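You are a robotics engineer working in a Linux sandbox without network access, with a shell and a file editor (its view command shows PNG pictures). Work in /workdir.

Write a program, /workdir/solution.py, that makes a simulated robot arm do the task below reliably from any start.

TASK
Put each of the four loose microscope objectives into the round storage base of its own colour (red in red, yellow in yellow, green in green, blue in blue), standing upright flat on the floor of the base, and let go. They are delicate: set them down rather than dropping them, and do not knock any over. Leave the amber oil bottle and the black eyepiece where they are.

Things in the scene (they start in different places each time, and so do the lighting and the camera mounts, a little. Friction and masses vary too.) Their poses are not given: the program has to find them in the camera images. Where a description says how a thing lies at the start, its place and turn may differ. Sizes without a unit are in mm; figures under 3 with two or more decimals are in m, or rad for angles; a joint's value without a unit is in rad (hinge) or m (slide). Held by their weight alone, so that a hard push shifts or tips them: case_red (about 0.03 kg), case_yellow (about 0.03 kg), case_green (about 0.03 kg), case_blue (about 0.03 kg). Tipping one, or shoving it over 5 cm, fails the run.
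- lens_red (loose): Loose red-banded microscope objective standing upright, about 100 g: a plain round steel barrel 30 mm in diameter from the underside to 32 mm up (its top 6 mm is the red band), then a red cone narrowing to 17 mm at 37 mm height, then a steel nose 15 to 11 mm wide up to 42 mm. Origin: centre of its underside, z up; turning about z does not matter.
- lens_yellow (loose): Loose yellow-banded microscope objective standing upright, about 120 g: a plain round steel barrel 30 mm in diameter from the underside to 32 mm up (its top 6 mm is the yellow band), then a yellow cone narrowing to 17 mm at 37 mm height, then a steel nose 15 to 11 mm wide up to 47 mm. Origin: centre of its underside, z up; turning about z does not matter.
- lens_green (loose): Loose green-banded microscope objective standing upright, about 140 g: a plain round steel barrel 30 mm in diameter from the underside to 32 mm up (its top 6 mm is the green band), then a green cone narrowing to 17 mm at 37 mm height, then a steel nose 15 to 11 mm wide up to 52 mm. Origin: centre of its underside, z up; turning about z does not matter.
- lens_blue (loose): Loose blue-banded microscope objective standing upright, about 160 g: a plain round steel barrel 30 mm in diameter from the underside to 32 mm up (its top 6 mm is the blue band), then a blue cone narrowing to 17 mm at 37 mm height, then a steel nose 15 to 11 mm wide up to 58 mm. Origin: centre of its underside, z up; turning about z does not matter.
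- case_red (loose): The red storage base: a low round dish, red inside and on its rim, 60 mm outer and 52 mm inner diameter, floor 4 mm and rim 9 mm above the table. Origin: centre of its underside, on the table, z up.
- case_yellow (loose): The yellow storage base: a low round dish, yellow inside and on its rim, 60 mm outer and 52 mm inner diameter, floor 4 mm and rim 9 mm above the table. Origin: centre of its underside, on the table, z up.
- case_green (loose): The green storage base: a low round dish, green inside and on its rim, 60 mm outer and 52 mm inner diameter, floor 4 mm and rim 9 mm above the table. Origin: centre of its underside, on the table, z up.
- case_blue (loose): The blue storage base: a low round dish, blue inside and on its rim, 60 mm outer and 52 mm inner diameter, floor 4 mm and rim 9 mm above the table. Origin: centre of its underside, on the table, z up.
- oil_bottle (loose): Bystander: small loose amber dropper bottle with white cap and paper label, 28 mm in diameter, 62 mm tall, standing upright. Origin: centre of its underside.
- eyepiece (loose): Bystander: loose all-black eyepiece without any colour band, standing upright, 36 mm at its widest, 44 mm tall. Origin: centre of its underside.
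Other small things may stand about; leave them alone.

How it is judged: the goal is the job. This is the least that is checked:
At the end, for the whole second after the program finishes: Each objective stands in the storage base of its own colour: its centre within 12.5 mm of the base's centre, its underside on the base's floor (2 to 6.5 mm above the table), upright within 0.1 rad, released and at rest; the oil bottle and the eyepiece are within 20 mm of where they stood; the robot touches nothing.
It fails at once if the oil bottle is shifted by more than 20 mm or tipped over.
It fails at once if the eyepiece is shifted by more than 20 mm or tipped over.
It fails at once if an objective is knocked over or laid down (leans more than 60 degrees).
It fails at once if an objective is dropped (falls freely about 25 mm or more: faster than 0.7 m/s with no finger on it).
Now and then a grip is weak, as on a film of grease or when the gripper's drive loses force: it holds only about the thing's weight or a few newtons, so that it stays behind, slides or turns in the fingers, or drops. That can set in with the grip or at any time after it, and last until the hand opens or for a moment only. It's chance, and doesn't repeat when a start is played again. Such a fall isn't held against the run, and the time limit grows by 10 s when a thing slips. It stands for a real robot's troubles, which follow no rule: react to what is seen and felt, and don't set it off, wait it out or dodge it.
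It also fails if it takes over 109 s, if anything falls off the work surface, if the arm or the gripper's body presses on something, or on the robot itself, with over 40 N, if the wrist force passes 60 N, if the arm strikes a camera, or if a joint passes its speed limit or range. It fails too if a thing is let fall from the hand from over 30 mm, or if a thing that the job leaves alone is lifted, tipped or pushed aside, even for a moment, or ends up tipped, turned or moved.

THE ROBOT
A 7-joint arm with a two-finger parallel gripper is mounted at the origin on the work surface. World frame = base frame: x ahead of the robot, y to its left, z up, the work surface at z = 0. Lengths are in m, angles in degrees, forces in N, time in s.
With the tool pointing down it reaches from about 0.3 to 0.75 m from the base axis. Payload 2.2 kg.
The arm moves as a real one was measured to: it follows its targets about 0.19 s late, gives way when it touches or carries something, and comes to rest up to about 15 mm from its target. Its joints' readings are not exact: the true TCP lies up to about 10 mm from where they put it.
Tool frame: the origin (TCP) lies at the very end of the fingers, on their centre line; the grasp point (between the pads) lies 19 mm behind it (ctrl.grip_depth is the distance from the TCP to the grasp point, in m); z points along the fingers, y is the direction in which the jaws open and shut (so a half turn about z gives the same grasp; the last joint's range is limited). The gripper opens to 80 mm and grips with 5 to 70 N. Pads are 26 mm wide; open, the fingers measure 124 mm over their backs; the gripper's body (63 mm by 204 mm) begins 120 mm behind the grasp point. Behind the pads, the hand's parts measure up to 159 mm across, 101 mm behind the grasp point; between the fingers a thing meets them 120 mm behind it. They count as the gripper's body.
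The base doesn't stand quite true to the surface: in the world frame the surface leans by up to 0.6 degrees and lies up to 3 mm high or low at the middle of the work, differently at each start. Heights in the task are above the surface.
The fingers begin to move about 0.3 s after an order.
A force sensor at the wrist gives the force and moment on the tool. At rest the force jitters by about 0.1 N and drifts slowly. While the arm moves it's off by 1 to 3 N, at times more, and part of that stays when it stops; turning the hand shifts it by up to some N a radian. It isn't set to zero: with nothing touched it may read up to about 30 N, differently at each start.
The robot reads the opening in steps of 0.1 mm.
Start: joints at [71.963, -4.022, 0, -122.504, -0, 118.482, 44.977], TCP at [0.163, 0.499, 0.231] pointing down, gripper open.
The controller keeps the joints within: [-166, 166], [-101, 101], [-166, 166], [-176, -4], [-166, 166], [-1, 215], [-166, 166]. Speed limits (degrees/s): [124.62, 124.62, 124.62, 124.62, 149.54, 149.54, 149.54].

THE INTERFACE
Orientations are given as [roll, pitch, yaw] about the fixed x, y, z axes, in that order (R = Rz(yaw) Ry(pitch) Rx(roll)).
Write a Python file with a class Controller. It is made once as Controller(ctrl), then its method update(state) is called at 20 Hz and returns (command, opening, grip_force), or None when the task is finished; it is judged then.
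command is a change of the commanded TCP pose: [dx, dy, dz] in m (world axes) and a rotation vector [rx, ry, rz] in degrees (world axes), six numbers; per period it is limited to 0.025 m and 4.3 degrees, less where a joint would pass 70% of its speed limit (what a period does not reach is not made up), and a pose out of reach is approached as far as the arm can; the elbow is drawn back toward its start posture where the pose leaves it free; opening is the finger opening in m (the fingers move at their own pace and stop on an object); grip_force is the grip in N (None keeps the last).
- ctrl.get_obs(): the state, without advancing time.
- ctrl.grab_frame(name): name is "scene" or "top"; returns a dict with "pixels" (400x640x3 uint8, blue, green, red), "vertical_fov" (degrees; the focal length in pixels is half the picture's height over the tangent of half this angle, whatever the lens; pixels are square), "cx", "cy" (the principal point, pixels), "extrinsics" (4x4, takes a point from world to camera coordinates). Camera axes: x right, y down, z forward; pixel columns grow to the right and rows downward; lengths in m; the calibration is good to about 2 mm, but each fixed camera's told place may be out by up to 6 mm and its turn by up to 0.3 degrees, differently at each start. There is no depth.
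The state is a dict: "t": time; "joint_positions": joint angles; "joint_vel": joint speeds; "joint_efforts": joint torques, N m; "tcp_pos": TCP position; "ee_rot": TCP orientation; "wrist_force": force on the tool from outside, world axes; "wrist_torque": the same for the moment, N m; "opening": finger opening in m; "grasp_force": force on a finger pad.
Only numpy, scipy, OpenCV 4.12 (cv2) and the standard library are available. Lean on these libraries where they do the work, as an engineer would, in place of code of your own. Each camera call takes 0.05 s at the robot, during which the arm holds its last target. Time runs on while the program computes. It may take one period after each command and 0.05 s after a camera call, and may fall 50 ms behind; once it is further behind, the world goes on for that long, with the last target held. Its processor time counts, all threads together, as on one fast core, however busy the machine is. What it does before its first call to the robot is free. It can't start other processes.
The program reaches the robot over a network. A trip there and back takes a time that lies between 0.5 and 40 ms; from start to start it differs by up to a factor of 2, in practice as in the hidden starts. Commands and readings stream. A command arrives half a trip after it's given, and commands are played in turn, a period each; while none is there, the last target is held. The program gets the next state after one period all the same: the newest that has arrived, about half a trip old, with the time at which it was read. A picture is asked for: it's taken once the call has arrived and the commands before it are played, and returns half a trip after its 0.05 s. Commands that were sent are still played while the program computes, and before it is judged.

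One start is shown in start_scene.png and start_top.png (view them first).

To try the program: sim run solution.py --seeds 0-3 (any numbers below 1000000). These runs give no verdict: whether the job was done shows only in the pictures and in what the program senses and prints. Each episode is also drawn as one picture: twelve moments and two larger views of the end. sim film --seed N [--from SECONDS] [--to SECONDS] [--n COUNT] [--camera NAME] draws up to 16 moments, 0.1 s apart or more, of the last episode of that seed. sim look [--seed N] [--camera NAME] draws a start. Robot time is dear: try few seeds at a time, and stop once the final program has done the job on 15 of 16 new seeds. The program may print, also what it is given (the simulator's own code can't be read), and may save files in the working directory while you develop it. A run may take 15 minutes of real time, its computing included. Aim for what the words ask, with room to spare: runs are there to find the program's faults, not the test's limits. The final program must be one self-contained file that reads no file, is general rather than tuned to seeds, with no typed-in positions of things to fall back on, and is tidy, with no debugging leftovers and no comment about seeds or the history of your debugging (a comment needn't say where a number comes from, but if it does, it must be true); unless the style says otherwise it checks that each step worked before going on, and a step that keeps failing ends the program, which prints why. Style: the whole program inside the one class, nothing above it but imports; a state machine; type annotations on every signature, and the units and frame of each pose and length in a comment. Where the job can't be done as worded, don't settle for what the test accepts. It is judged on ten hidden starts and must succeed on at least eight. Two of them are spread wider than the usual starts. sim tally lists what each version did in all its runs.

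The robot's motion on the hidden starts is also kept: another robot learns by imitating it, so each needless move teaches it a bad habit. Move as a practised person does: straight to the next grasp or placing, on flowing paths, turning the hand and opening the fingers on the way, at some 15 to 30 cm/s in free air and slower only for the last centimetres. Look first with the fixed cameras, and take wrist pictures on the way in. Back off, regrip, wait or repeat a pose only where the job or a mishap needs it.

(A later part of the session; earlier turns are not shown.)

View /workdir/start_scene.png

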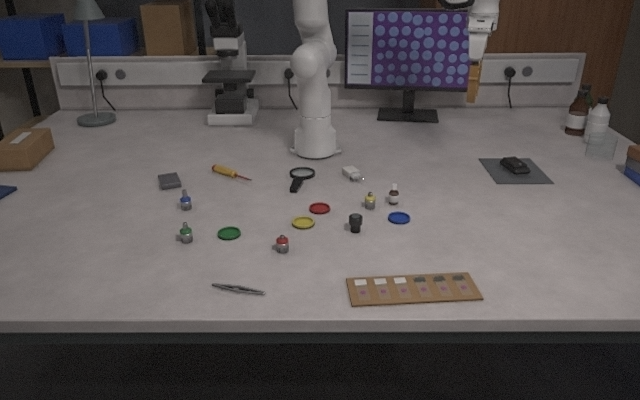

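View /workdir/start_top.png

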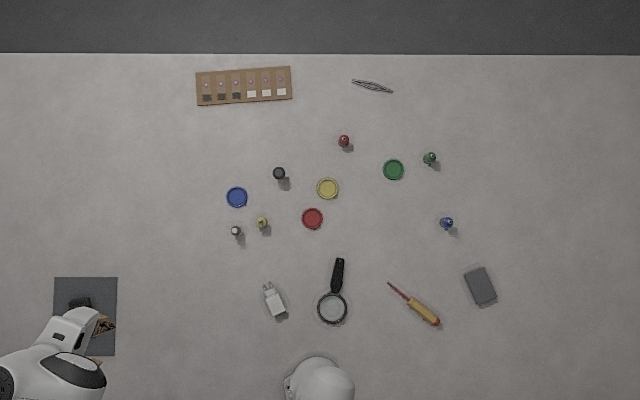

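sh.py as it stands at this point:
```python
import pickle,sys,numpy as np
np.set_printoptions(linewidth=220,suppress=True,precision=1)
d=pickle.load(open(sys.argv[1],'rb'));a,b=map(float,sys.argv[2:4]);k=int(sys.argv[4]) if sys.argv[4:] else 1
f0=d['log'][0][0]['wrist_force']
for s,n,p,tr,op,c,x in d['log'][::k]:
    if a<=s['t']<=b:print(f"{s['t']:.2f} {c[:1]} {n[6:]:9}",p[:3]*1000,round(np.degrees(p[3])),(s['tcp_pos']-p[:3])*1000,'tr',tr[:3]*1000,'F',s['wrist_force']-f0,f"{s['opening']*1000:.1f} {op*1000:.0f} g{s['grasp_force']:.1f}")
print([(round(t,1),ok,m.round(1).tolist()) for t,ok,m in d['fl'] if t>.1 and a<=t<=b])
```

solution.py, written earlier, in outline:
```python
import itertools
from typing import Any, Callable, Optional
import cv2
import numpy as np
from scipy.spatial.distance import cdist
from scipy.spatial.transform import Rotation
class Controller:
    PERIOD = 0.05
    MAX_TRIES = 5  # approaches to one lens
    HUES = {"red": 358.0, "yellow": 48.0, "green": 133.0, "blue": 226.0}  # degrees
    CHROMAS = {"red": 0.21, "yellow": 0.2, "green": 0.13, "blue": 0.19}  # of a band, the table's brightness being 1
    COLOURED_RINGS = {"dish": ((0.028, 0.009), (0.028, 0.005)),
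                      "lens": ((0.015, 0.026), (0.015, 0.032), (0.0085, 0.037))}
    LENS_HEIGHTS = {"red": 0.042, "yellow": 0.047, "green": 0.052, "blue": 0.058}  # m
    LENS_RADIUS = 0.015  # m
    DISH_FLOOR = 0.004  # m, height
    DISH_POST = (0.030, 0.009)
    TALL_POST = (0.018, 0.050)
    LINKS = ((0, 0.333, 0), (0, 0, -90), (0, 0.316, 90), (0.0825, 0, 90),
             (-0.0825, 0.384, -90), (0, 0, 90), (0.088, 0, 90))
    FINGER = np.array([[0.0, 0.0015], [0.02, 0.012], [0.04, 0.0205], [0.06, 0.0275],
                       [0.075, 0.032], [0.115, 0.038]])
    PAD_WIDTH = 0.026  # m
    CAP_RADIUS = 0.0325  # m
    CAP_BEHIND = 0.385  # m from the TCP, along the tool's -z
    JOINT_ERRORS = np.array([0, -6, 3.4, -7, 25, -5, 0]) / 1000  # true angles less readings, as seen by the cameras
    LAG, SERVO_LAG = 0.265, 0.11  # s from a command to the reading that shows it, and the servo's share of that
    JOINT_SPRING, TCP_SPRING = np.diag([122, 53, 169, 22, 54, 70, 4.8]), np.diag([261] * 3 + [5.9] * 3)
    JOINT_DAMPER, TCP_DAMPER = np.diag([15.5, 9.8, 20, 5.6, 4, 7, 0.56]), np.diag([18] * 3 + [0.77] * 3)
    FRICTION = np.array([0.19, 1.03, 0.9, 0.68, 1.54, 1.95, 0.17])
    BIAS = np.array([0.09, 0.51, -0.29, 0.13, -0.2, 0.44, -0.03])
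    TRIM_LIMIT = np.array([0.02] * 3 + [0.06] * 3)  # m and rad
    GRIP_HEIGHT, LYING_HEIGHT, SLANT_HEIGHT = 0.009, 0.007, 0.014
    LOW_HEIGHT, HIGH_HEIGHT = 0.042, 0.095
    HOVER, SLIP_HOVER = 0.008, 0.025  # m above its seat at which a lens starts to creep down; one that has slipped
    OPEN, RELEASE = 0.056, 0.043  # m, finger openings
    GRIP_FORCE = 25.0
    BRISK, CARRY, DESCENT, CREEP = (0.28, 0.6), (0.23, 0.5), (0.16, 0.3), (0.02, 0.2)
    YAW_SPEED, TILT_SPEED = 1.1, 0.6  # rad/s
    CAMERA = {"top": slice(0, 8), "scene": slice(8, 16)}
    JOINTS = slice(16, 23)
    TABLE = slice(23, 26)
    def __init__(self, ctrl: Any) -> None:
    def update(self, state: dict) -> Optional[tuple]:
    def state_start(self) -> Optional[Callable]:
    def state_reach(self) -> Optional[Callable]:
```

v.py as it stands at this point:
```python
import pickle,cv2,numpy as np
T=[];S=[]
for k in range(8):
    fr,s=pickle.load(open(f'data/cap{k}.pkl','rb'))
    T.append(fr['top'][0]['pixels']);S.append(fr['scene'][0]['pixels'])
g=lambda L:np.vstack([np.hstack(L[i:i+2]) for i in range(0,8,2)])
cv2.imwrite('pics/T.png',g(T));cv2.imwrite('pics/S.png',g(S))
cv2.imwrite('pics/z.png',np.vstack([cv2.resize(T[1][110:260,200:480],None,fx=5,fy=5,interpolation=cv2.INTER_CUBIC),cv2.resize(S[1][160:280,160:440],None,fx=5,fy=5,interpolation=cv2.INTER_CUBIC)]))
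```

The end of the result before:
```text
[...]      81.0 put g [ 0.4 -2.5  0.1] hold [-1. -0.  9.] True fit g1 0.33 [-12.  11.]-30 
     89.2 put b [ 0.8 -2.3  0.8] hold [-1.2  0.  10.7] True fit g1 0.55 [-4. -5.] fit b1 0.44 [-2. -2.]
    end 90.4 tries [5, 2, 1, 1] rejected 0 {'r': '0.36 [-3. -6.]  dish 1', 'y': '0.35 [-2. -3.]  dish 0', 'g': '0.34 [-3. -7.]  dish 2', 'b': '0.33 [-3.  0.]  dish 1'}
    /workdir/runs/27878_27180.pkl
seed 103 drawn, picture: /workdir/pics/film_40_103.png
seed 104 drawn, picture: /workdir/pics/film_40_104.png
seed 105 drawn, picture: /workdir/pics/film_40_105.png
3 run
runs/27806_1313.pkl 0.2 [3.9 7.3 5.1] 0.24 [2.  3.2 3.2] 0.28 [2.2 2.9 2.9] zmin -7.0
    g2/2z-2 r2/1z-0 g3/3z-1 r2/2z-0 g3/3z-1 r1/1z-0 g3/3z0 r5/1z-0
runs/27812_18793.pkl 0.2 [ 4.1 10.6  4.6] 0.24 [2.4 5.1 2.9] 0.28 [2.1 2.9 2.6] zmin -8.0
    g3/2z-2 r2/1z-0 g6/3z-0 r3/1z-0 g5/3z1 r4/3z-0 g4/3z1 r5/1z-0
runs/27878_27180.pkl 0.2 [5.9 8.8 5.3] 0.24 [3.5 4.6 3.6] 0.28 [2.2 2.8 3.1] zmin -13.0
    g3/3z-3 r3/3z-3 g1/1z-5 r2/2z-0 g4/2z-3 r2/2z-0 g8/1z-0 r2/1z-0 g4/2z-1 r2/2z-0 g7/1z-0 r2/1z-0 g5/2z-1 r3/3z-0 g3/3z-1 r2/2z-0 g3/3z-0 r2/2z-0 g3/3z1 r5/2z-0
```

```bash
cd /workdir && python3 sh.py runs/27878_27180.pkl 3.5 17.5 2; sim tally | tail -2
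```

View /workdir/pics/film_40_105.png

```text
3.58 r reach     [ 704.5 -113.5   98.9] 38 [-38.2  45.   13.4] tr [ 0. -0. -0.] F [0.5 2.  1. ] 56.1 56 g0.0
3.67 r reach     [ 711.7 -121.8   97.1] 37 [-28.8  33.8  10.4] tr [ 0. -0. -0.] F [ 1.3 -0.2  0.5] 56.1 56 g0.0
3.77 r reach     [ 715.1 -125.6   96.3] 37 [-18.9  20.5   6.4] tr [ 0. -0. -0.] F [ 1.7 -1.6 -1. ] 56.1 56 g0.0
3.88 r reach     [ 714.9 -126.3   95.5] 37 [-9.4  7.6  3.3] tr [0.1 0.3 0.1] F [ 0.4 -1.9 -0.4] 56.1 56 g0.0
4.15 r straddle  [ 711.7 -129.4   91.3] 37 [3.6 1.9 4.2] tr [0.1 0.6 0.2] F [-0.1 -0.9  0.2] 56.1 56 g0.0
4.25 r straddle  [ 709.8 -131.2   84.5] 37 [ 5.9  5.2 11.2] tr [0.  0.7 0.2] F [ 0.6  0.2 -0.2] 56.1 56 g0.0
4.35 r straddle  [ 709.8 -131.2   75. ] 37 [ 4.7  5.4 19.2] tr [0.  0.6 0.3] F [0.9 0.1 0.3] 56.1 56 g0.0
4.45 r straddle  [ 709.8 -131.2   62.6] 37 [ 3.   4.2 27.2] tr [-0.1  0.3  0.3] F [-0.4 -0.2  1. ] 56.1 56 g0.0
4.55 r straddle  [ 709.8 -131.2   47.5] 37 [ 0.9  1.8 35.5] tr [-0.3 -0.1  0.3] F [ 0.6 -0.   0.4] 56.1 56 g0.0
4.65 r straddle  [ 709.8 -131.2   33.9] 37 [-0.4  0.2 39.6] tr [-0.3 -0.2  0.3] F [1.4 1.3 0.9] 56.1 56 g0.0
4.75 r straddle  [ 709.8 -131.2   23.3] 37 [-0.9 -0.  37.4] tr [-0.2 -0.2  0.3] F [ 1.1 -1.4  0.8] 56.1 56 g0.0
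4.85 r straddle  [ 709.8 -131.2   15.7] 37 [-1.2  0.6 30. ] tr [ 0.  -0.2  0.3] F [-0.4 -0.3 -1.1] 56.1 56 g0.0
4.95 r straddle  [ 709.8 -131.2   11.1] 37 [-1.6  1.2 20. ] tr [ 0.3 -0.4  0.3] F [-0.8 -0.1 -0.3] 56.1 56 g0.0
5.05 r straddle  [ 709.8 -131.2    9.5] 37 [-2.   1.3  9.7] tr [ 0.6 -0.6  0.5] F [-0.3  0.7 -0.9] 56.1 56 g0.0
5.15 r straddle  [ 709.8 -131.2    9.5] 37 [-2.5  1.2  1.7] tr [ 1.  -0.8  1.1] F [0.8 1.5 0.2] 56.1 0 g0.0
5.42 r grip      [ 709.8 -131.2    9.5] 37 [-2.2 -0.2 -2.7] tr [ 1.3 -0.8  1.5] F [-0.2 -0.4  0.1] 56.1 0 g0.0
5.53 r grip      [ 709.8 -131.2    9.5] 37 [-2.2 -0.7 -2.8] tr [ 1.7 -0.7  2. ] F [-0.  -0.6  0.5] 54.4 0 g0.0
5.62 r grip      [ 709.8 -131.2    9.5] 37 [-1.9 -0.5 -2.8] tr [ 2.  -0.6  2.4] F [ 0.2 -0.2 -0. ] 46.0 0 g0.0
5.72 r grip      [ 709.8 -131.2    9.5] 37 [-1.6 -0.  -2.4] tr [ 2.2 -0.6  2.8] F [ 0.1  0.3 -0.2] 36.1 0 g0.0
5.83 r grip      [ 709.8 -131.2   10.1] 37 [-1.2  0.4 -2.4] tr [ 2.5 -0.6  3.2] F [ 0.2 -0.1 -0.9] 27.4 0 g25.0
5.92 r carry     [ 709.8 -131.2   15.1] 37 [-1.2  0.6 -7.3] tr [ 2.6 -0.7  3.4] F [ 0.1 -0.1 -1. ] 27.4 0 g25.0
6.03 r carry     [ 709.8 -131.2   19.5] 37 [ -0.9   0.5 -11.2] tr [ 2.8 -0.8  3.6] F [-0.1 -0.3 -1.2] 27.9 0 g8.8
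6.12 r carry     [ 709.4 -131.4   19.9] 37 [ 0.3  0.6 -8.7] tr [ 2.9 -0.9  3.6] F [ 0.6 -0.5 -1.4] 28.2 0 g7.0
6.22 r carry     [ 709.1 -131.5   20.2] 37 [ 1.2  0.6 -3.3] tr [ 2.8 -0.9  3.4] F [ 0.4 -0.2 -1.1] 27.8 0 g6.9
6.33 r set_down  [ 709.1 -131.5   20.1] 37 [3.2 0.4 1.7] tr [ 2.5 -1.   3.2] F [ 0.3 -0.3 -0.5] 27.4 0 g6.9
6.42 r set_down  [ 709.1 -131.5   19.9] 37 [4.1 0.  4.1] tr [ 1.9 -1.   2.6] F [ 0.3  0.4 -0.1] 27.1 0 g6.9
6.53 r set_down  [ 709.1 -131.5   18.2] 37 [ 4.  -0.   5.8] tr [ 1.3 -0.9  2. ] F [ 0.7 -0.3  0.4] 27.1 0 g6.9
6.62 r set_down  [ 709.1 -131.5   16.2] 37 [ 3.9 -0.1  7.6] tr [ 0.7 -0.9  1.4] F [ 0.5 -0.3  0.5] 27.1 0 g6.9
6.72 r set_down  [ 709.1 -131.5   14.2] 37 [ 3.6 -0.1  9.1] tr [ 0.1 -0.9  0.9] F [ 0.5 -0.3  1.3] 27.1 0 g6.9
6.83 r set_down  [ 709.1 -131.5   12.2] 37 [ 2.9 -0.1  9.5] tr [-0.4 -0.9  0.3] F [ 0.9 -0.9  1.4] 27.4 0 g6.9
6.92 r set_down  [ 709.1 -131.5   10.2] 37 [ 1.5 -0.   8.5] tr [-0.7 -0.9 -0.2] F [ 0.8 -0.3  0.9] 27.6 0 g6.9
7.03 r set_down  [ 709.1 -131.5    8.2] 37 [ 0.1 -0.   7.2] tr [-0.8 -0.9 -0.5] F [0.9 0.4 0.5] 27.8 0 g6.9
7.12 r set_down  [ 709.1 -131.5    6.2] 37 [-1.3  0.1  6.2] tr [-0.6 -0.9 -0.6] F [ 0.6 -0.8  0.3] 28.0 0 g6.9
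7.22 r set_down  [ 709.1 -131.5    4.2] 37 [-2.5  0.2  5.6] tr [-0.3 -0.9 -0.6] F [ 0.1 -0.7  0.8] 28.2 0 g6.9
7.33 r set_down  [ 709.1 -131.5    2.2] 37 [-3.1  0.4  5.6] tr [ 0.2 -1.  -0.5] F [ 0.8 -0.4  0.3] 28.3 0 g6.9
7.42 r set_down  [ 709.1 -131.5    6. ] 37 [-3.1  0.3  0. ] tr [ 0.4 -1.  -0.5] F [ 0.6 -0.6  0.9] 28.3 43 g6.9
7.53 r release   [ 709.1 -131.5    6. ] 37 [-3.   0.4 -1.8] tr [ 0.4 -1.  -0.5] F [ 0.1 -0.1  1.1] 28.4 43 g6.9
7.62 r release   [ 709.1 -131.5    6. ] 37 [-3.   0.4 -2.8] tr [ 0.4 -1.  -0.5] F [0.2 0.  0.1] 28.4 43 g6.9
7.72 r release   [ 709.1 -131.5    6. ] 37 [-2.9  0.5 -2.8] tr [ 0.4 -1.  -0.5] F [ 0.2 -0.1  0.7] 28.4 43 g6.9
7.83 r release   [ 709.1 -131.5    6. ] 37 [-2.9  0.6 -2.9] tr [ 0.4 -1.  -0.5] F [ 0.1  0.1 -0. ] 31.9 43 g0.0
7.92 r check     [ 709.1 -131.5    9. ] 37 [-2.9  0.7 -6. ] tr [ 0.9 -1.1 -0. ] F [ 0.4 -0.1  0.2] 40.3 43 g0.0
8.03 r check     [ 709.1 -131.5   18. ] 37 [ -2.9   0.8 -15. ] tr [ 1.4 -1.2  0.4] F [ 0.3 -0.1 -0.1] 42.6 43 g0.0
8.12 r check     [ 709.1 -131.5   33. ] 37 [ -2.1   0.7 -28.7] tr [ 1.8 -1.3  0.6] F [ 0.1 -0.4 -1. ] 43.0 43 g0.0
8.22 r check     [ 709.1 -131.5   53.8] 37 [ -1.3   0.7 -44.6] tr [ 2.  -1.4  0.6] F [ 1.1 -0.5 -1.7] 43.0 43 g0.0
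8.32 r check     [ 709.1 -131.5   73. ] 37 [ -1.5   0.7 -53.4] tr [ 2.2 -1.5  0.6] F [-1.1 -0.4 -2.5] 43.0 43 g0.0
8.43 r check     [ 709.1 -131.5   86.2] 37 [ -2.    0.8 -50.1] tr [ 2.5 -1.7  0.6] F [-0.2 -1.6 -0.4] 43.0 43 g0.0
8.53 r check     [ 709.1 -131.5   93.5] 37 [ -1.7   0.9 -36.1] tr [ 2.8 -1.8  0.6] F [-0.1 -0.1 -0.7] 43.0 43 g0.0
8.62 r check     [ 709.1 -131.5   94.9] 37 [  0.1   0.7 -16.3] tr [ 2.9 -1.9  0.5] F [0.4 0.9 2.1] 43.0 43 g0.0
8.87 r reach     [ 708.7 -130.8   91.8] 37 [ 4.8 -0.7 11.6] tr [ 2.4 -2.  -0.4] F [0.2 0.3 1.5] 43.0 56 g0.0
8.97 r reach     [ 707.9 -129.5   86.2] 37 [ 5.4 -2.1 16.9] tr [ 1.8 -2.  -1.7] F [0.5 0.6 0.5] 43.0 56 g0.0
9.07 r reach     [ 707.7 -129.3   77.3] 37 [ 3.7 -2.2 22.9] tr [ 1.3 -2.  -2.5] F [ 0.8 -0.6  0.7] 43.0 56 g0.0
9.17 r straddle  [ 707.8 -129.4   65.3] 37 [ 1.8 -1.6 28.3] tr [ 1.1 -1.9 -2.6] F [ 0.5 -1.   0.3] 43.4 56 g0.0
9.27 r straddle  [ 707.8 -129.4   50.4] 37 [ 0.9 -0.7 33.7] tr [ 1.  -1.8 -2.6] F [ 0.2 -0.2  1.1] 50.7 56 g0.0
9.37 r straddle  [ 707.8 -129.4   36.2] 37 [ 0.6 -0.3 36.5] tr [ 0.9 -1.8 -2.6] F [2.7 0.2 0.7] 55.3 56 g0.0
9.47 r straddle  [ 707.8 -129.4   24.9] 37 [ 0.5 -0.3 34.3] tr [ 0.8 -1.7 -2.6] F [ 2.1  1.3 -0.2] 55.9 56 g0.0
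9.57 r straddle  [ 707.8 -129.4   16.7] 37 [ 0.3 -0.4 27.8] tr [ 0.7 -1.6 -2.5] F [-0.3  0.3 -0.4] 55.9 56 g0.0
9.67 r straddle  [ 707.8 -129.4   11.4] 37 [-0.3 -0.6 18.6] tr [ 0.7 -1.5 -2.4] F [ 0.6  0.1 -1.9] 55.9 56 g0.0
9.77 r straddle  [ 707.8 -129.4    9.2] 37 [-0.8 -0.5  9. ] tr [ 0.8 -1.5 -2.1] F [ 0.2 -0.1  1.1] 55.9 56 g0.0
9.87 r straddle  [ 707.8 -129.4    9.1] 37 [-1.2 -0.4  0.6] tr [ 1.  -1.4 -1.2] F [ 0.4 -0.3  0.1] 55.9 0 g0.0
10.14 r grip      [ 707.8 -129.4    9.1] 37 [-1.2  0.1 -4.9] tr [ 1.2 -1.4 -0.4] F [ 0.4 -0.1 -0.2] 55.9 0 g0.0
10.24 r grip      [ 707.8 -129.4    9.1] 37 [-1.   0.  -4.9] tr [ 1.4 -1.4  0.4] F [ 0.2  0.  -0. ] 54.4 0 g0.0
10.34 r grip      [ 707.8 -129.4    9.1] 37 [-0.9  0.1 -4.9] tr [ 1.5 -1.4  1.1] F [0.3 0.2 0.1] 46.0 0 g0.0
10.44 r grip      [ 707.8 -129.4    9.1] 37 [-0.8  0.2 -4.9] tr [ 1.6 -1.4  1.9] F [0.3 0.2 0.1] 36.1 0 g0.0
10.54 r grip      [ 707.8 -129.4    9.7] 37 [-0.5  0.1 -5.4] tr [ 1.7 -1.5  2.7] F [ 0.1 -0.1 -0. ] 26.8 0 g25.2
10.64 r carry     [ 707.8 -129.4   14.7] 37 [ -0.6   0.1 -10.4] tr [ 1.8 -1.5  3.5] F [ 0.1 -0.1 -0.2] 26.8 0 g25.0
10.74 r carry     [ 707.8 -129.4   24.7] 37 [ -0.3   0.1 -19.8] tr [ 1.9 -1.5  4.1] F [-0.2 -0.  -1.7] 27.0 0 g19.9
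10.84 r carry     [ 706.8 -129.8   35.6] 37 [  1.6   0.6 -27.3] tr [ 1.8 -1.5  4.2] F [ 0.6 -0.7 -2.1] 27.1 0 g18.5
10.94 r carry     [ 701.5 -132.    41.6] 37 [  6.5   3.  -25.6] tr [ 1.8 -1.6  4.2] F [ 0.1 -0.3 -1.9] 27.1 0 g18.5
11.04 r carry     [ 691.7 -136.2   42.8] 36 [ 16.    7.3 -15.2] tr [ 1.8 -1.6  4.2] F [ 0.6  0.9 -2.5] 27.1 0 g18.5
11.14 r carry     [ 677.2 -142.3   42.8] 36 [31.  11.9 -2.9] tr [ 1.7 -1.6  4.2] F [ 1.7  1.  -0.9] 27.1 0 g18.5
11.24 r carry     [ 658.1 -150.4   42.8] 35 [43.7 16.9  4.6] tr [ 1.7 -1.6  4.2] F [0.7 1.5 0.4] 27.1 0 g18.5
11.34 r carry     [ 637.  -159.4   42.8] 34 [53.2 20.   6.9] tr [ 1.7 -1.6  4.2] F [1.2 0.2 1.2] 27.1 0 g18.5
11.44 r carry     [ 616.2 -168.2   42.8] 33 [57.8 20.5  6. ] tr [ 1.7 -1.6  4.2] F [ 0.8  1.  -0.9] 27.1 0 g18.5
11.54 r carry     [ 599.3 -175.3   42.8] 33 [54.8 17.9  4.6] tr [ 1.7 -1.6  4.2] F [ 2.   0.2 -1.4] 27.1 0 g18.5
11.64 r carry     [ 587.  -180.6   42.8] 32 [46.1 13.8  3.7] tr [ 1.7 -1.6  4.2] F [0.9 0.5 0.3] 27.1 0 g18.5
11.74 r carry     [ 579.3 -183.8   42.5] 32 [34.3  9.1  3.8] tr [ 1.7 -1.6  4.2] F [-0.2  0.4 -1.4] 27.1 0 g18.5
11.84 r carry     [ 576.2 -185.1   39.8] 32 [21.6  4.9  6.5] tr [ 1.7 -1.6  4.1] F [-0.5  0.5 -1.2] 27.1 0 g18.5
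11.94 r carry     [ 576.2 -185.    34.1] 32 [10.3  1.5 11.9] tr [ 1.7 -1.4  4. ] F [ 0.3 -0.4 -0.8] 27.1 0 g18.5
12.04 r set_down  [ 576.7 -184.2   26.1] 32 [ 3.4 -1.2 18.1] tr [ 1.6 -1.1  3.9] F [ 0.   0.2 -1.1] 27.1 0 g18.5
12.14 r set_down  [ 577.  -183.7   20.2] 32 [ 0.7 -2.  20. ] tr [ 1.3 -1.   3.8] F [ 0.2  0.4 -1.7] 27.1 0 g18.5
12.24 r set_down  [ 577.  -183.7   16.9] 32 [-0.2 -1.8 17.5] tr [ 1.2 -0.9  3.8] F [-0.6 -0.2 -0.6] 27.1 0 g18.5
12.34 r set_down  [ 577.  -183.7   14.7] 32 [-0.7 -1.8 12.4] tr [ 1.2 -0.8  3.6] F [ 0.8 -0.5 -0.7] 27.1 0 g18.5
12.44 r set_down  [ 577.  -183.7   12.7] 32 [-1.3 -1.6  7.7] tr [ 1.4 -0.5  3.4] F [ 0.7 -0.  -2.2] 27.1 0 g18.5
12.54 r set_down  [ 577.  -183.7   10.7] 32 [-1.6 -1.3  5.2] tr [ 1.7 -0.3  3.5] F [ 0.1 -1.  -1.2] 27.1 0 g18.5
12.64 r set_down  [ 577.  -183.7    8.7] 32 [-1.5 -0.9  4.6] tr [ 1.9 -0.1  3.7] F [-0.2 -0.1 -1.7] 27.1 0 g18.5
12.74 r set_down  [ 577.  -183.7    6.7] 32 [-1.1 -0.5  5.2] tr [ 2.1 -0.   3.8] F [-0.   0.1 -1.5] 27.1 0 g18.5
12.84 r set_down  [ 577.  -183.7    4.7] 32 [-0.7 -0.2  6. ] tr [2.2 0.  3.8] F [ 0.2 -0.7 -0.9] 27.1 0 g18.5
12.94 r set_down  [ 577.  -183.7    2.7] 32 [-0.3  0.1  6.6] tr [ 2.3 -0.   3.7] F [ 0.3 -0.1 -1.2] 27.1 0 g18.5
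13.04 r set_down  [ 577.  -183.7    0.7] 32 [0.1 0.2 7.5] tr [ 2.3 -0.   3.5] F [-0.5 -0.1  1.3] 27.3 0 g18.5
13.14 r set_down  [ 577.  -183.7   -1.3] 32 [0.6 0.2 9.5] tr [ 2.2 -0.1  3. ] F [-0.2 -0.1  1.6] 27.3 0 g18.5
13.24 r set_down  [ 577.  -183.7   -3.3] 32 [ 1.   0.2 11.1] tr [ 2.1 -0.1  2.2] F [-0.3  0.   1.6] 27.3 0 g18.5
13.34 r set_down  [ 577.  -183.7   -5.3] 32 [ 1.3  0.3 11.7] tr [ 1.9 -0.2  1.3] F [-0.  -0.3  1.6] 27.3 0 g18.5
13.44 r set_down  [ 577.  -183.7    5.5] 32 [2.  0.3 0. ] tr [ 1.7 -0.2  0.8] F [ 0.  -0.4  5.1] 27.4 43 g18.6
13.54 r release   [ 577.  -183.7    5.5] 32 [ 2.8  0.1 -0.1] tr [ 1.7 -0.2  0.8] F [-0.2  0.3  6.4] 27.5 43 g18.5
13.64 r release   [ 577.  -183.7    5.5] 32 [ 3.2 -0.1  0.2] tr [ 1.7 -0.2  0.8] F [ 0.3 -0.3  3. ] 27.4 43 g18.2
13.74 r release   [ 577.  -183.7    5.5] 32 [ 3.3 -0.1  0.3] tr [ 1.7 -0.2  0.8] F [ 0.4 -0.3  2.3] 27.4 43 g18.4
13.84 r release   [ 577.  -183.7    5.5] 32 [ 3.4 -0.1  0.3] tr [ 1.7 -0.2  0.8] F [ 0.3 -0.8  2.9] 30.8 43 g1.5
13.94 y reach     [ 577.  -183.7    8.5] 32 [ 3.7 -0.4 -2.5] tr [ 1.2 -0.1  0.7] F [-0.1  0.3  1.8] 39.7 56 g1.9
14.04 y reach     [ 577.  -183.7   17.5] 32 [  3.8  -0.  -11.5] tr [ 0.6 -0.1  0.6] F [-0.1 -0.3  1.5] 42.5 56 g4.3
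14.14 y reach     [ 577.  -183.7   32.5] 32 [  3.6   0.1 -26. ] tr [-0.  -0.1  0.6] F [ 0.6 -0.7 -1.4] 42.9 56 g3.6
14.24 y reach     [ 577.  -183.7   53.4] 32 [  1.4   0.8 -44.3] tr [-0.4 -0.2  0.6] F [ 0.   0.6 -2.2] 43.3 56 g3.6
14.34 y reach     [ 576.9 -182.1   73. ] 32 [ -0.7  -0.1 -55.7] tr [-0.3 -0.4  0.6] F [ 0.5  0.2 -4.3] 50.2 56 g18.3
14.44 y reach     [ 576.3 -174.7   86.5] 32 [ -1.6  -6.9 -53.9] tr [ 0.  -0.8  0.6] F [ 1.   0.1 -3.4] 54.9 56 g18.9
14.54 y reach     [ 575.2 -161.3   94.1] 32 [ -1.2 -19.8 -40.5] tr [ 0.3 -1.   0.6] F [ 0.1 -2.  -3. ] 55.7 56 g19.6
14.64 y reach     [ 573.7 -142.    95.8] 32 [  0.7 -36.7 -20.8] tr [ 0.3 -1.   0.6] F [-0.7 -1.5 -0.3] 55.7 56 g19.5
14.74 y reach     [ 571.7 -117.2   95.8] 32 [  4.4 -54.8  -3.9] tr [ 0.3 -1.   0.6] F [-1.2  0.1  0.4] 55.7 56 g19.5
14.84 y reach     [569.9 -95.6  95.8] 32 [  7.3 -63.4   4.2] tr [ 0.3 -1.   0.6] F [ 1.5 -1.3  0.6] 55.7 56 g19.5
14.94 y reach     [568.6 -79.9  94.6] 32 [  5.2 -57.9   5.6] tr [ 0.3 -1.   0.6] F [ 0.3 -1.5 -1.1] 55.7 56 g19.5
15.04 y reach     [567.9 -70.2  90.5] 32 [  3.1 -42.1   7.1] tr [ 0.3 -1.   0.6] F [ 0.  -0.2 -2.4] 55.7 56 g19.5
15.14 y reach     [567.6 -66.5  83.3] 32 [  1.8 -22.3  11.2] tr [ 0.3 -1.1  0.6] F [ 0.4  1.9 -0.4] 55.7 56 g19.5
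15.24 y reach     [567.6 -66.5  73.2] 32 [ 1.  -5.7 17.8] tr [ 0.4 -1.5  0.6] F [ 1.   1.1 -1. ] 55.7 56 g19.5
15.34 y straddle  [567.7 -66.9  60.2] 32 [-0.2  2.7 26.1] tr [ 0.4 -2.5  0.6] F [-0.8  0.3  0.3] 55.7 56 g19.5
15.44 y straddle  [567.8 -67.1  45. ] 32 [-0.9  3.8 34.2] tr [ 0.5 -3.1  0.7] F [ 0.1 -0.4 -1.2] 55.7 56 g19.5
15.54 y straddle  [567.8 -67.1  31.9] 32 [-0.8  1.9 36.9] tr [ 0.6 -3.4  0.7] F [ 0.4 -0.2  0.4] 55.7 56 g19.5
15.64 y straddle  [567.8 -67.1  21.8] 32 [-0.7 -0.2 33.3] tr [ 0.7 -3.4  0.7] F [-0.3  0.2  1.7] 55.7 56 g19.4
15.74 y straddle  [567.8 -67.1  51.7] 32 [ 3.  -1.2 -0.8] tr [ 0.6 -3.3  0.7] F [-2.6  0.1 13.3] 55.8 56 g25.6
15.84 y search    [567.8 -67.1  57.7] 32 [ 5.4 -1.7 -6.9] tr [ 0.6 -3.3  0.7] F [-3.8 -0.3 19. ] 55.8 56 g25.5
15.94 y search    [567.8 -67.1  69.7] 32 [  6.2  -1.8 -17.9] tr [ 0.6 -3.3  0.7] F [-0.3  0.3  4.2] 55.8 56 g24.3
16.04 y search    [567.4 -66.5  84.3] 32 [  3.9  -2.5 -30.9] tr [ 0.3 -3.1  0.7] F [ 0.2 -0.3 -2.1] 55.8 56 g22.9
16.14 y search    [564.  -61.7  94.2] 32 [  4.4  -8.1 -35.8] tr [ 0.2 -2.7  0.7] F [ 0.1 -0.1 -2.6] 55.8 56 g22.9
16.24 y search    [557.2 -52.2  99.3] 33 [ 10.6 -18.5 -29.9] tr [ 0.1 -2.3  0.7] F [-0.7 -0.2 -2.7] 55.8 56 g22.9
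16.34 y search    [546.9 -37.8 102.8] 34 [ 19.6 -31.8 -19.4] tr [ 0.2 -2.3  0.7] F [-0.3  0.  -2.6] 55.8 56 g22.9
16.44 y search    [533.2 -18.7 107.4] 35 [ 32.3 -45.7 -11.5] tr [ 0.2 -2.3  0.7] F [ 1.5 -1.   0.1] 55.8 56 g22.9
16.54 y search    [517.3   3.6 112.7] 37 [ 41.  -56.5 -10.1] tr [ 0.2 -2.3  0.7] F [ 0.5  1.  -0.8] 55.8 56 g22.9
16.64 y search    [501.3  26.  118.1] 38 [ 43.8 -61.4 -12.2] tr [ 0.2 -2.3  0.7] F [-0.4 -1.  -4.9] 55.8 56 g22.9
16.74 y search    [485.4  48.3 123.5] 40 [ 43.9 -61.7 -14.1] tr [ 0.2 -2.3  0.7] F [ 0.2  1.2 -3. ] 55.8 56 g22.9
16.84 y search    [469.4  70.7 128.8] 42 [ 43.8 -60.3 -14.7] tr [ 0.2 -2.3  0.7] F [ 1.5 -0.6 -0.7] 55.8 56 g22.9
16.94 y search    [453.4  93.  134.2] 43 [ 44.  -59.8 -14.5] tr [ 0.2 -2.3  0.7] F [ 0.2  0.7 -0.8] 55.8 56 g22.9
17.04 y search    [437.4 115.4 139.6] 45 [ 44.8 -59.6 -13.9] tr [ 0.2 -2.3  0.7] F [-0.4  1.  -0.9] 55.8 56 g22.9
17.14 y search    [421.5 137.8 144.9] 46 [ 44.5 -60.1 -13.1] tr [ 0.2 -2.3  0.7] F [ 0.  -1.1 -1.8] 55.8 56 g22.9
17.24 y search    [405.5 160.1 150.3] 48 [ 44.  -60.7 -12.3] tr [ 0.2 -2.3  0.7] F [ 1.   0.2 -2.2] 55.8 56 g22.9
17.34 y search    [389.5 182.5 155.7] 50 [ 43.9 -60.8 -11.8] tr [ 0.2 -2.3  0.7] F [ 1.1  1.5 -3.8] 55.8 56 g22.9
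17.44 y search    [373.5 204.8 161.1] 51 [ 43.7 -60.7 -11.8] tr [ 0.2 -2.3  0.7] F [-0.2  1.  -0.4] 55.8 56 g22.9
[(4.0, True, [-2.0, -2.0]), (4.0, True, [0.6, 0.1]), (5.4, True, [0.0, 0.1]), (5.4, True, [0.1, 0.1]), (10.1, True, [0.1, 0.1]), (10.1, True, [-0.1, 0.1])]
version 9, dev.py: 3 runs, on seeds 103-105; peak wrist force 18 N, highest fall 1 mm, largest shift of a thing to be left alone 0 mm
The program as it stands hasn't run.
```

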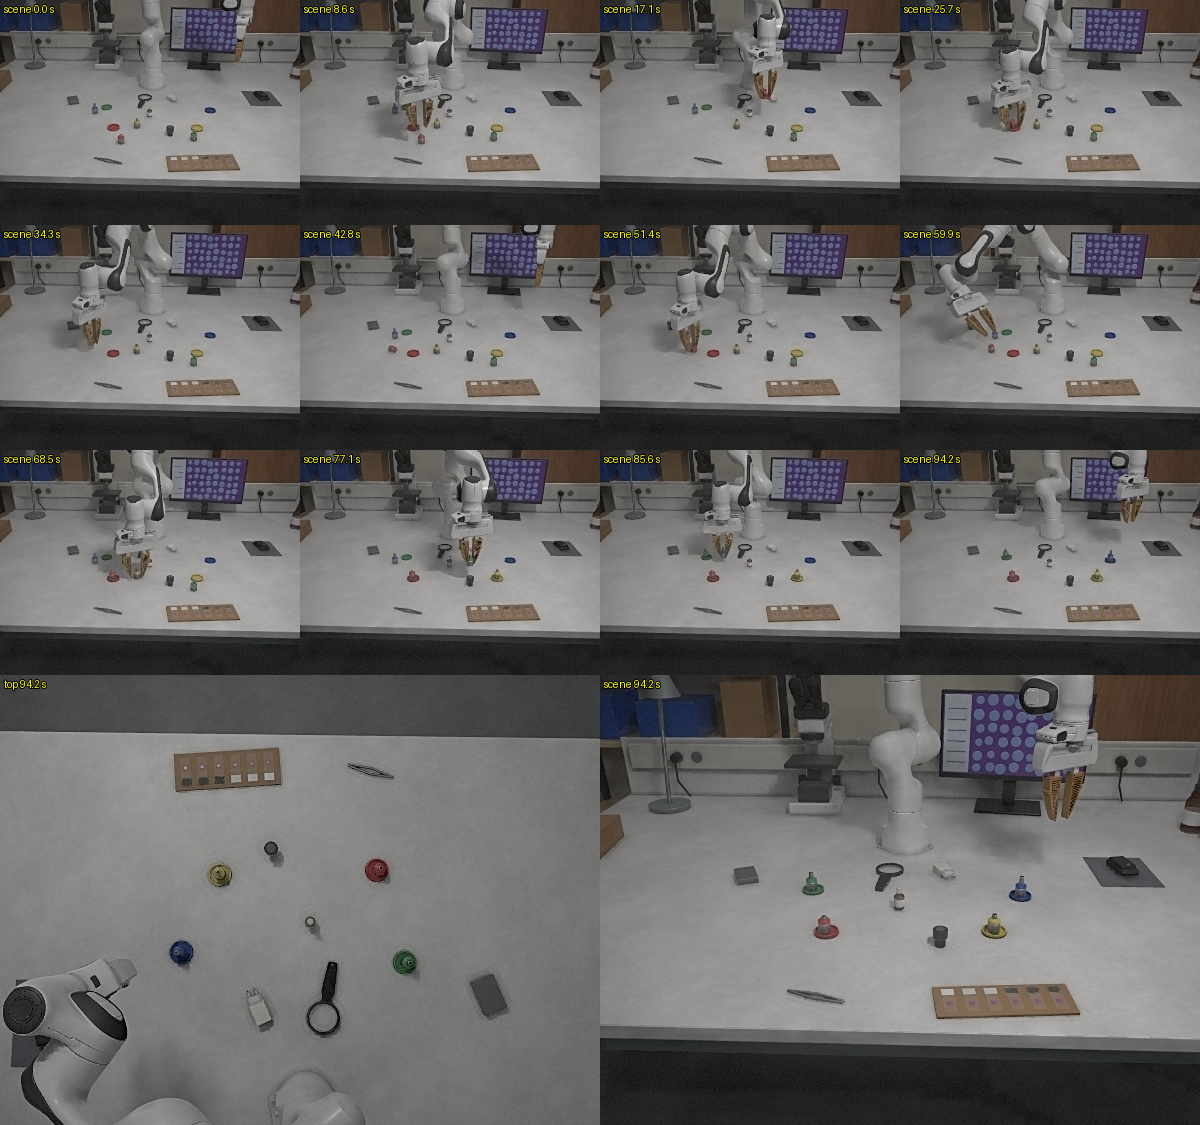

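```bash
cd /workdir && sim film --seed 105 --from 13 --to 40 --n 16 --camera scene; python3 sh.py runs/27878_27180.pkl 23 40 5
```

```text
picture: /workdir/pics/part_2_105.png
23.23 r reach     [450.8  39.1 140. ] 50 [-46.7  64.5  11.4] tr [-1.5  0.9  2.4] F [ 0.6  0.1 -1.6] 55.8 56 g22.9
23.48 r reach     [487.4 -19.4 128.3] 48 [-43.7  64.1  13.3] tr [-1.5  0.9  2.4] F [-0.5 -3.7  0.1] 55.8 56 g22.9
23.73 r reach     [524.  -77.9 116.6] 45 [-44.2  65.   13.7] tr [-1.5  0.9  2.4] F [ 0.1  0.3 -0.9] 55.8 56 g22.9
23.98 r reach     [ 560.4 -136.   105. ] 42 [-43.1  64.9  13.7] tr [-1.5  0.9  2.4] F [ 0.8  0.5 -1.4] 55.8 56 g22.9
24.23 r reach     [ 584.1 -174.    95.2] 40 [-28.6  42.1  12.1] tr [-1.5  0.9  2.4] F [ 0.9 -0.4  0.1] 55.8 56 g22.9
24.48 r reach     [ 589.1 -182.    75.1] 40 [-7.6  8.4 21.1] tr [-1.5  1.1  2.4] F [ 1.  -1.5 -0.7] 55.8 56 g22.9
24.73 r straddle  [ 588.7 -181.8   40.1] 40 [-4.  -1.1 35.3] tr [-0.3  1.7  2.4] F [ 0.4 -0.7 -1.2] 55.8 56 g22.9
24.98 r straddle  [ 588.7 -181.8   17.1] 40 [-1.9  2.1 26.6] tr [0.8 1.4 2.5] F [-0.5 -0.3 -0.6] 55.8 56 g22.9
25.23 r straddle  [ 588.7 -181.8   12.1] 40 [-2.8  2.   3.4] tr [1.7 0.5 3.2] F [-0.9 -1.1 -1.6] 55.8 56 g22.9
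25.48 r straddle  [ 588.7 -181.8   12.1] 40 [-2.1  3.5 -3.5] tr [ 2.8 -0.8  4.7] F [-0.1  0.1 -1.8] 55.8 56 g22.9
25.90 r grip      [ 588.7 -181.8   12.1] 40 [-0.5  0.1 -0.3] tr [ 3.3 -1.5  5.7] F [ 0.5 -0.2 -1.5] 55.8 0 g22.9
26.15 r grip      [ 588.7 -181.8   12.1] 40 [0.4 0.4 1.3] tr [ 3.3 -1.5  5.4] F [ 0.5 -0.5 -1.2] 41.1 0 g11.7
26.40 r carry     [ 588.7 -181.8   17.7] 40 [ 1.2  0.5 -3.1] tr [ 2.8 -1.7  4.4] F [ 0.2 -0.4 -1.4] 25.9 0 g25.0
26.65 r carry     [ 588.7 -181.8   52.1] 40 [  0.4   0.7 -34.2] tr [ 2.4 -1.9  3.9] F [ 0.1  0.3 -1.8] 25.9 0 g25.0
26.90 r carry     [ 586.5 -191.4   88.9] 42 [  0.8  11.1 -41.9] tr [ 2.8 -2.4  3.9] F [-0.1  0.1 -1.5] 25.9 0 g25.0
27.15 r carry     [ 577.3 -230.9   96. ] 51 [14.4 43.3 -3.9] tr [ 2.8 -2.4  3.9] F [ 1.5  0.  -0.6] 25.9 0 g25.0
27.40 r carry     [ 567.2 -274.9   95.5] 61 [17.7 50.7  7.4] tr [ 2.8 -2.4  3.9] F [ 0.1 -0.2 -0.5] 25.9 0 g25.0
27.65 r carry     [ 564.  -288.8   81.5] 64 [ 5.8 15.3 15.6] tr [ 2.8 -2.4  3.9] F [-0.5 -1.6 -0. ] 25.9 0 g25.0
27.90 r set_down  [ 563.9 -290.    49.6] 64 [-0.9 -0.9 35.2] tr [ 3.  -1.5  3.9] F [-0.4 -0.4 -0.1] 25.9 0 g25.0
28.15 r set_down  [ 563.9 -290.    25. ] 64 [ 2.3  1.2 31.1] tr [ 2.6 -1.3  3.9] F [ 1.1 -0.8 -2.3] 25.9 0 g25.0
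28.40 r set_down  [ 563.9 -290.    16.9] 64 [0.9 0.7 8.9] tr [ 2.  -1.7  4.1] F [ 0.   0.1 -1.5] 25.9 0 g25.0
28.65 r set_down  [ 563.9 -290.    11.9] 64 [0.6 0.4 4.3] tr [ 1.7 -1.9  4.9] F [-0.6 -0.1 -1.2] 25.9 0 g25.0
28.90 r set_down  [ 563.9 -290.     6.9] 64 [1.  0.  7.9] tr [ 1.4 -1.9  4.6] F [-0.  -0.1 -0.8] 25.9 0 g25.0
29.15 r set_down  [ 563.9 -290.     1.9] 64 [1.3 0.6 8.3] tr [ 1.  -2.1  3.7] F [-1.3  0.2  5.2] 25.9 0 g25.0
29.40 r release   [ 563.9 -290.    10.3] 64 [ 2.   0.2 -0. ] tr [ 1.  -2.1  3.7] F [-0.5  0.   1.9] 25.9 43 g25.0
29.65 r release   [ 563.9 -290.    10.3] 64 [ 1.9  0.  -0. ] tr [ 1.  -2.1  3.7] F [-0.2 -0.  -0.3] 33.5 43 g0.0
29.90 r straddle  [ 566.1 -288.7   14.7] 64 [-0.1 -1.1 -4.4] tr [ 0.2 -2.2  3.7] F [-0.4  0.2 -0.5] 42.9 43 g0.0
30.15 r straddle  [ 566.1 -288.7   14.7] 64 [ 3.1 -0.8  2.4] tr [-0.4 -2.2  3.6] F [ 0.7  0.3 -0.3] 43.0 43 g0.0
30.40 r straddle  [ 566.1 -288.7   14.7] 64 [-2.2 -4.2  6.5] tr [-0.4 -2.1  3.4] F [0.3 0.  0.6] 43.0 43 g0.0
30.65 r straddle  [ 566.1 -288.7   14.7] 64 [-6.1 -5.7  5.3] tr [-0.3 -2.   3.3] F [ 0.5 -0.2  0.2] 43.0 43 g0.0
30.90 r straddle  [ 566.1 -288.7   14.7] 64 [-5.6 -3.9  2.2] tr [-0.1 -1.9  3.2] F [-0.2 -0.  -1.2] 43.0 43 g0.0
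31.15 r straddle  [ 566.1 -288.7   14.7] 64 [-5.2 -2.6  1.4] tr [-0.  -1.9  3.2] F [-0.8 -0.7  0.5] 43.0 43 g0.0
31.40 r straddle  [ 566.1 -288.7   14.7] 64 [-4.8 -2.4  0.3] tr [ 0.6 -1.6  3.1] F [-0.6 -1.5 -0.4] 43.0 43 g0.0
31.65 r straddle  [ 566.1 -288.7   14.7] 64 [-4.3 -4.1 -1.8] tr [ 2.6 -0.   3.7] F [-0.4 -0.9  0.1] 43.0 43 g0.0
32.08 r grip      [ 566.1 -288.7   14.7] 64 [0.6 1.8 0.3] tr [ 2.8 -0.1  3.8] F [-0.3 -0.5  0.1] 43.0 0 g0.0
32.33 r grip      [ 566.1 -288.7   15.4] 64 [ 0.7  1.6 -0.4] tr [ 2.6 -0.7  3.7] F [ 0.2 -0.3  0.4] 25.7 0 g25.0
32.58 r carry     [ 566.1 -288.7   35.3] 64 [  0.9   1.  -19.5] tr [ 2.3 -1.3  3.5] F [-0.7 -0.3 -0.9] 25.7 0 g25.0
32.83 r carry     [ 565.9 -288.5   43. ] 64 [  1.6  -2.7 -12.2] tr [ 1.9 -1.   3.5] F [-0.   0.6 -1.2] 25.7 0 g25.0
33.08 r carry     [ 565.6 -288.2   43. ] 64 [ 3.1 -2.8  5.5] tr [ 1.8 -0.9  3.4] F [-0.1 -1.4 -0.5] 25.7 0 g25.0
33.33 r carry     [ 565.3 -287.9   43. ] 64 [5.9 3.8 5.2] tr [ 1.7 -0.9  3.3] F [ 0.4 -0.9 -0.6] 25.7 0 g25.0
33.58 r carry     [ 564.9 -287.5   43. ] 64 [5.5 5.4 3.3] tr [ 1.6 -1.   3.3] F [-0.4 -0.8 -1.5] 25.7 0 g25.0
33.83 r carry     [ 564.6 -287.2   43. ] 64 [4.  4.8 2.4] tr [ 1.5 -1.1  3.2] F [-0.6 -1.3 -0.4] 25.7 0 g25.0
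34.08 r carry     [ 564.3 -286.9   43. ] 64 [3.  5.1 1.5] tr [ 1.5 -1.3  3.2] F [-0.6 -0.5 -0.8] 25.7 0 g25.0
34.33 r carry     [ 564.  -286.5   43. ] 64 [2.7 5.  0.9] tr [ 1.4 -1.4  3.1] F [ 0.6 -0.4 -0.7] 25.7 0 g25.0
34.58 r carry     [ 563.7 -286.2   43. ] 64 [1.9 7.2 2.6] tr [ 1.4 -1.5  3.1] F [ 0.8  0.8 -1.5] 25.7 0 g25.0
34.83 r carry     [ 563.4 -285.9   43. ] 64 [0.6 6.9 0.9] tr [ 1.3 -1.6  3.1] F [ 0.2  0.2 -1.7] 25.7 0 g25.0
35.08 r carry     [ 563.1 -285.5   43. ] 64 [ 0.1  5.9 -2.1] tr [ 1.3 -1.8  3.1] F [ 0.2  0.4 -2. ] 25.7 0 g25.0
35.33 r carry     [ 562.8 -285.3   41.1] 64 [-0.7  4.8 -1.2] tr [ 1.4 -1.9  3.1] F [ 0.6 -0.1 -1.4] 25.7 0 g25.0
35.58 r set_down  [ 567.7 -285.3   28.4] 64 [-4.5  5.   7.8] tr [ 1.5 -3.1  3.6] F [ 1.2  0.2 -1. ] 25.7 0 g25.0
35.83 r set_down  [ 572.2 -285.2   21.2] 64 [-4.4  2.5  6.5] tr [ 0.9 -4.8  4.1] F [-0.9 -0.  -1.5] 25.7 0 g25.0
36.08 r set_down  [ 572.2 -285.2   16.4] 64 [-1.1 -0.1  5.8] tr [ 0.9 -5.   4.3] F [ 0.3  0.1 -1.6] 25.7 0 g25.0
36.33 r set_down  [ 572.2 -285.2   11.4] 64 [-1.7 -0.9  4.7] tr [ 1.5 -4.8  4.6] F [ 0.5  0.6 -1.8] 25.7 0 g25.0
36.58 r set_down  [ 572.2 -285.2    6.4] 64 [-1.8 -0.6  5.5] tr [ 2.2 -4.5  5. ] F [ 0.6  0.2 -0.4] 25.7 0 g25.9
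36.83 r set_down  [ 572.2 -285.2    1.4] 64 [-1.2 -0.7  9.6] tr [ 2.8 -4.2  4.2] F [0.2 0.2 2.2] 25.7 0 g26.7
37.08 r release   [ 572.2 -285.2   10.8] 64 [-0.6 -1.   0.2] tr [ 2.8 -4.2  4.2] F [-1.1  0.8  2.3] 25.7 43 g26.7
37.33 r release   [ 572.2 -285.2   10.8] 64 [ 0.1 -1.2  1.1] tr [ 2.8 -4.2  4.2] F [ 1.1 -0.3  1.5] 33.5 43 g1.0
37.58 r check     [ 572.2 -285.2   29.5] 64 [  1.7  -1.9 -16.4] tr [ 2.2 -3.6  3.5] F [ 1.   0.1 -0.3] 42.9 43 g0.4
37.83 r check     [ 572.2 -285.2   77.6] 64 [  2.5  -1.9 -50.4] tr [ 1.2 -2.8  3.4] F [ 2.3  1.2 -1.4] 43.0 43 g0.0
38.08 r check     [ 572.2 -285.2   99. ] 64 [  3.3  -1.6 -23. ] tr [ 0.2 -2.1  3.3] F [-1.1  1.8  1.7] 43.0 43 g0.0
38.41 r search    [ 566.7 -274.7  100.9] 64 [  7.9 -10.6   6. ] tr [-0.1 -2.   3.2] F [ 0.3  0.2 -0.8] 43.0 56 g0.0
38.66 r search    [ 544.4 -232.   108.1] 64 [ 21.8 -45.7  -5.5] tr [-0.2 -2.   2.9] F [-0.2 -0.7 -0.5] 46.3 56 g0.0
38.91 r search    [ 512.4 -170.7  118.5] 65 [ 34.6 -71.2  -7.1] tr [-0.2 -2.   2.9] F [ 0.3 -3.5 -0.7] 55.9 56 g0.0
39.16 r search    [ 480.4 -109.3  128.9] 66 [ 38.3 -68.3  -4.2] tr [-0.2 -2.   2.9] F [-2.2 -1.2 -1. ] 55.9 56 g0.0
39.41 r search    [448.4 -47.9 139.2] 66 [ 37.5 -65.8  -3.9] tr [-0.2 -2.   2.9] F [ 1.5  1.8 -1. ] 56.1 56 g0.0
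39.66 r search    [416.4  13.5 149.6] 67 [ 36.8 -65.8  -3.2] tr [-0.2 -2.   2.9] F [ 2.3  0.2 -0.1] 56.1 56 g0.0
39.91 r search    [384.4  74.9 160. ] 67 [ 36.5 -66.2  -3.6] tr [-0.2 -2.   2.9] F [0.3 0.5 0.4] 56.1 56 g0.0
[(25.9, True, [-0.4, 0.4]), (25.9, True, [0.4, 0.6]), (32.0, True, [1.8, -1.8]), (32.0, True, [0.4, 0.1])]
```

View /workdir/pics/part_2_105.png

```bash
cd /workdir && cat > v.py <<'E'
import pickle,sys,cv2,numpy as np
from solution import Controller
d=pickle.load(open('runs/27878_27180.pkl','rb'));c=Controller(None);c.frames=d['frames'];c.x=d['x']
out=[]
for n,f,a,b in d['pics']:
    if 17<a['t']<60:
        for xy in ([.58,-.18] if a['t']<28 else [.565,-.29],):
            p=c.project(n,np.r_[xy,.02],c.x).astype(int);im=cv2.resize(f['pixels'][p[1]-30:p[1]+30,p[0]-30:p[0]+30],None,fx=4,fy=4,interpolation=cv2.INTER_CUBIC)
            cv2.putText(im,f"{a['t']:.1f}",(2,14),0,.5,(0,255,255));out.append(im)
while len(out)%6:out.append(out[0]*0)
cv2.imwrite('pics/z.png',np.vstack([np.hstack(out[i:i+6]) for i in range(0,len(out),6)]))
E
python3 v.py
```

View /workdir/pics/z.png

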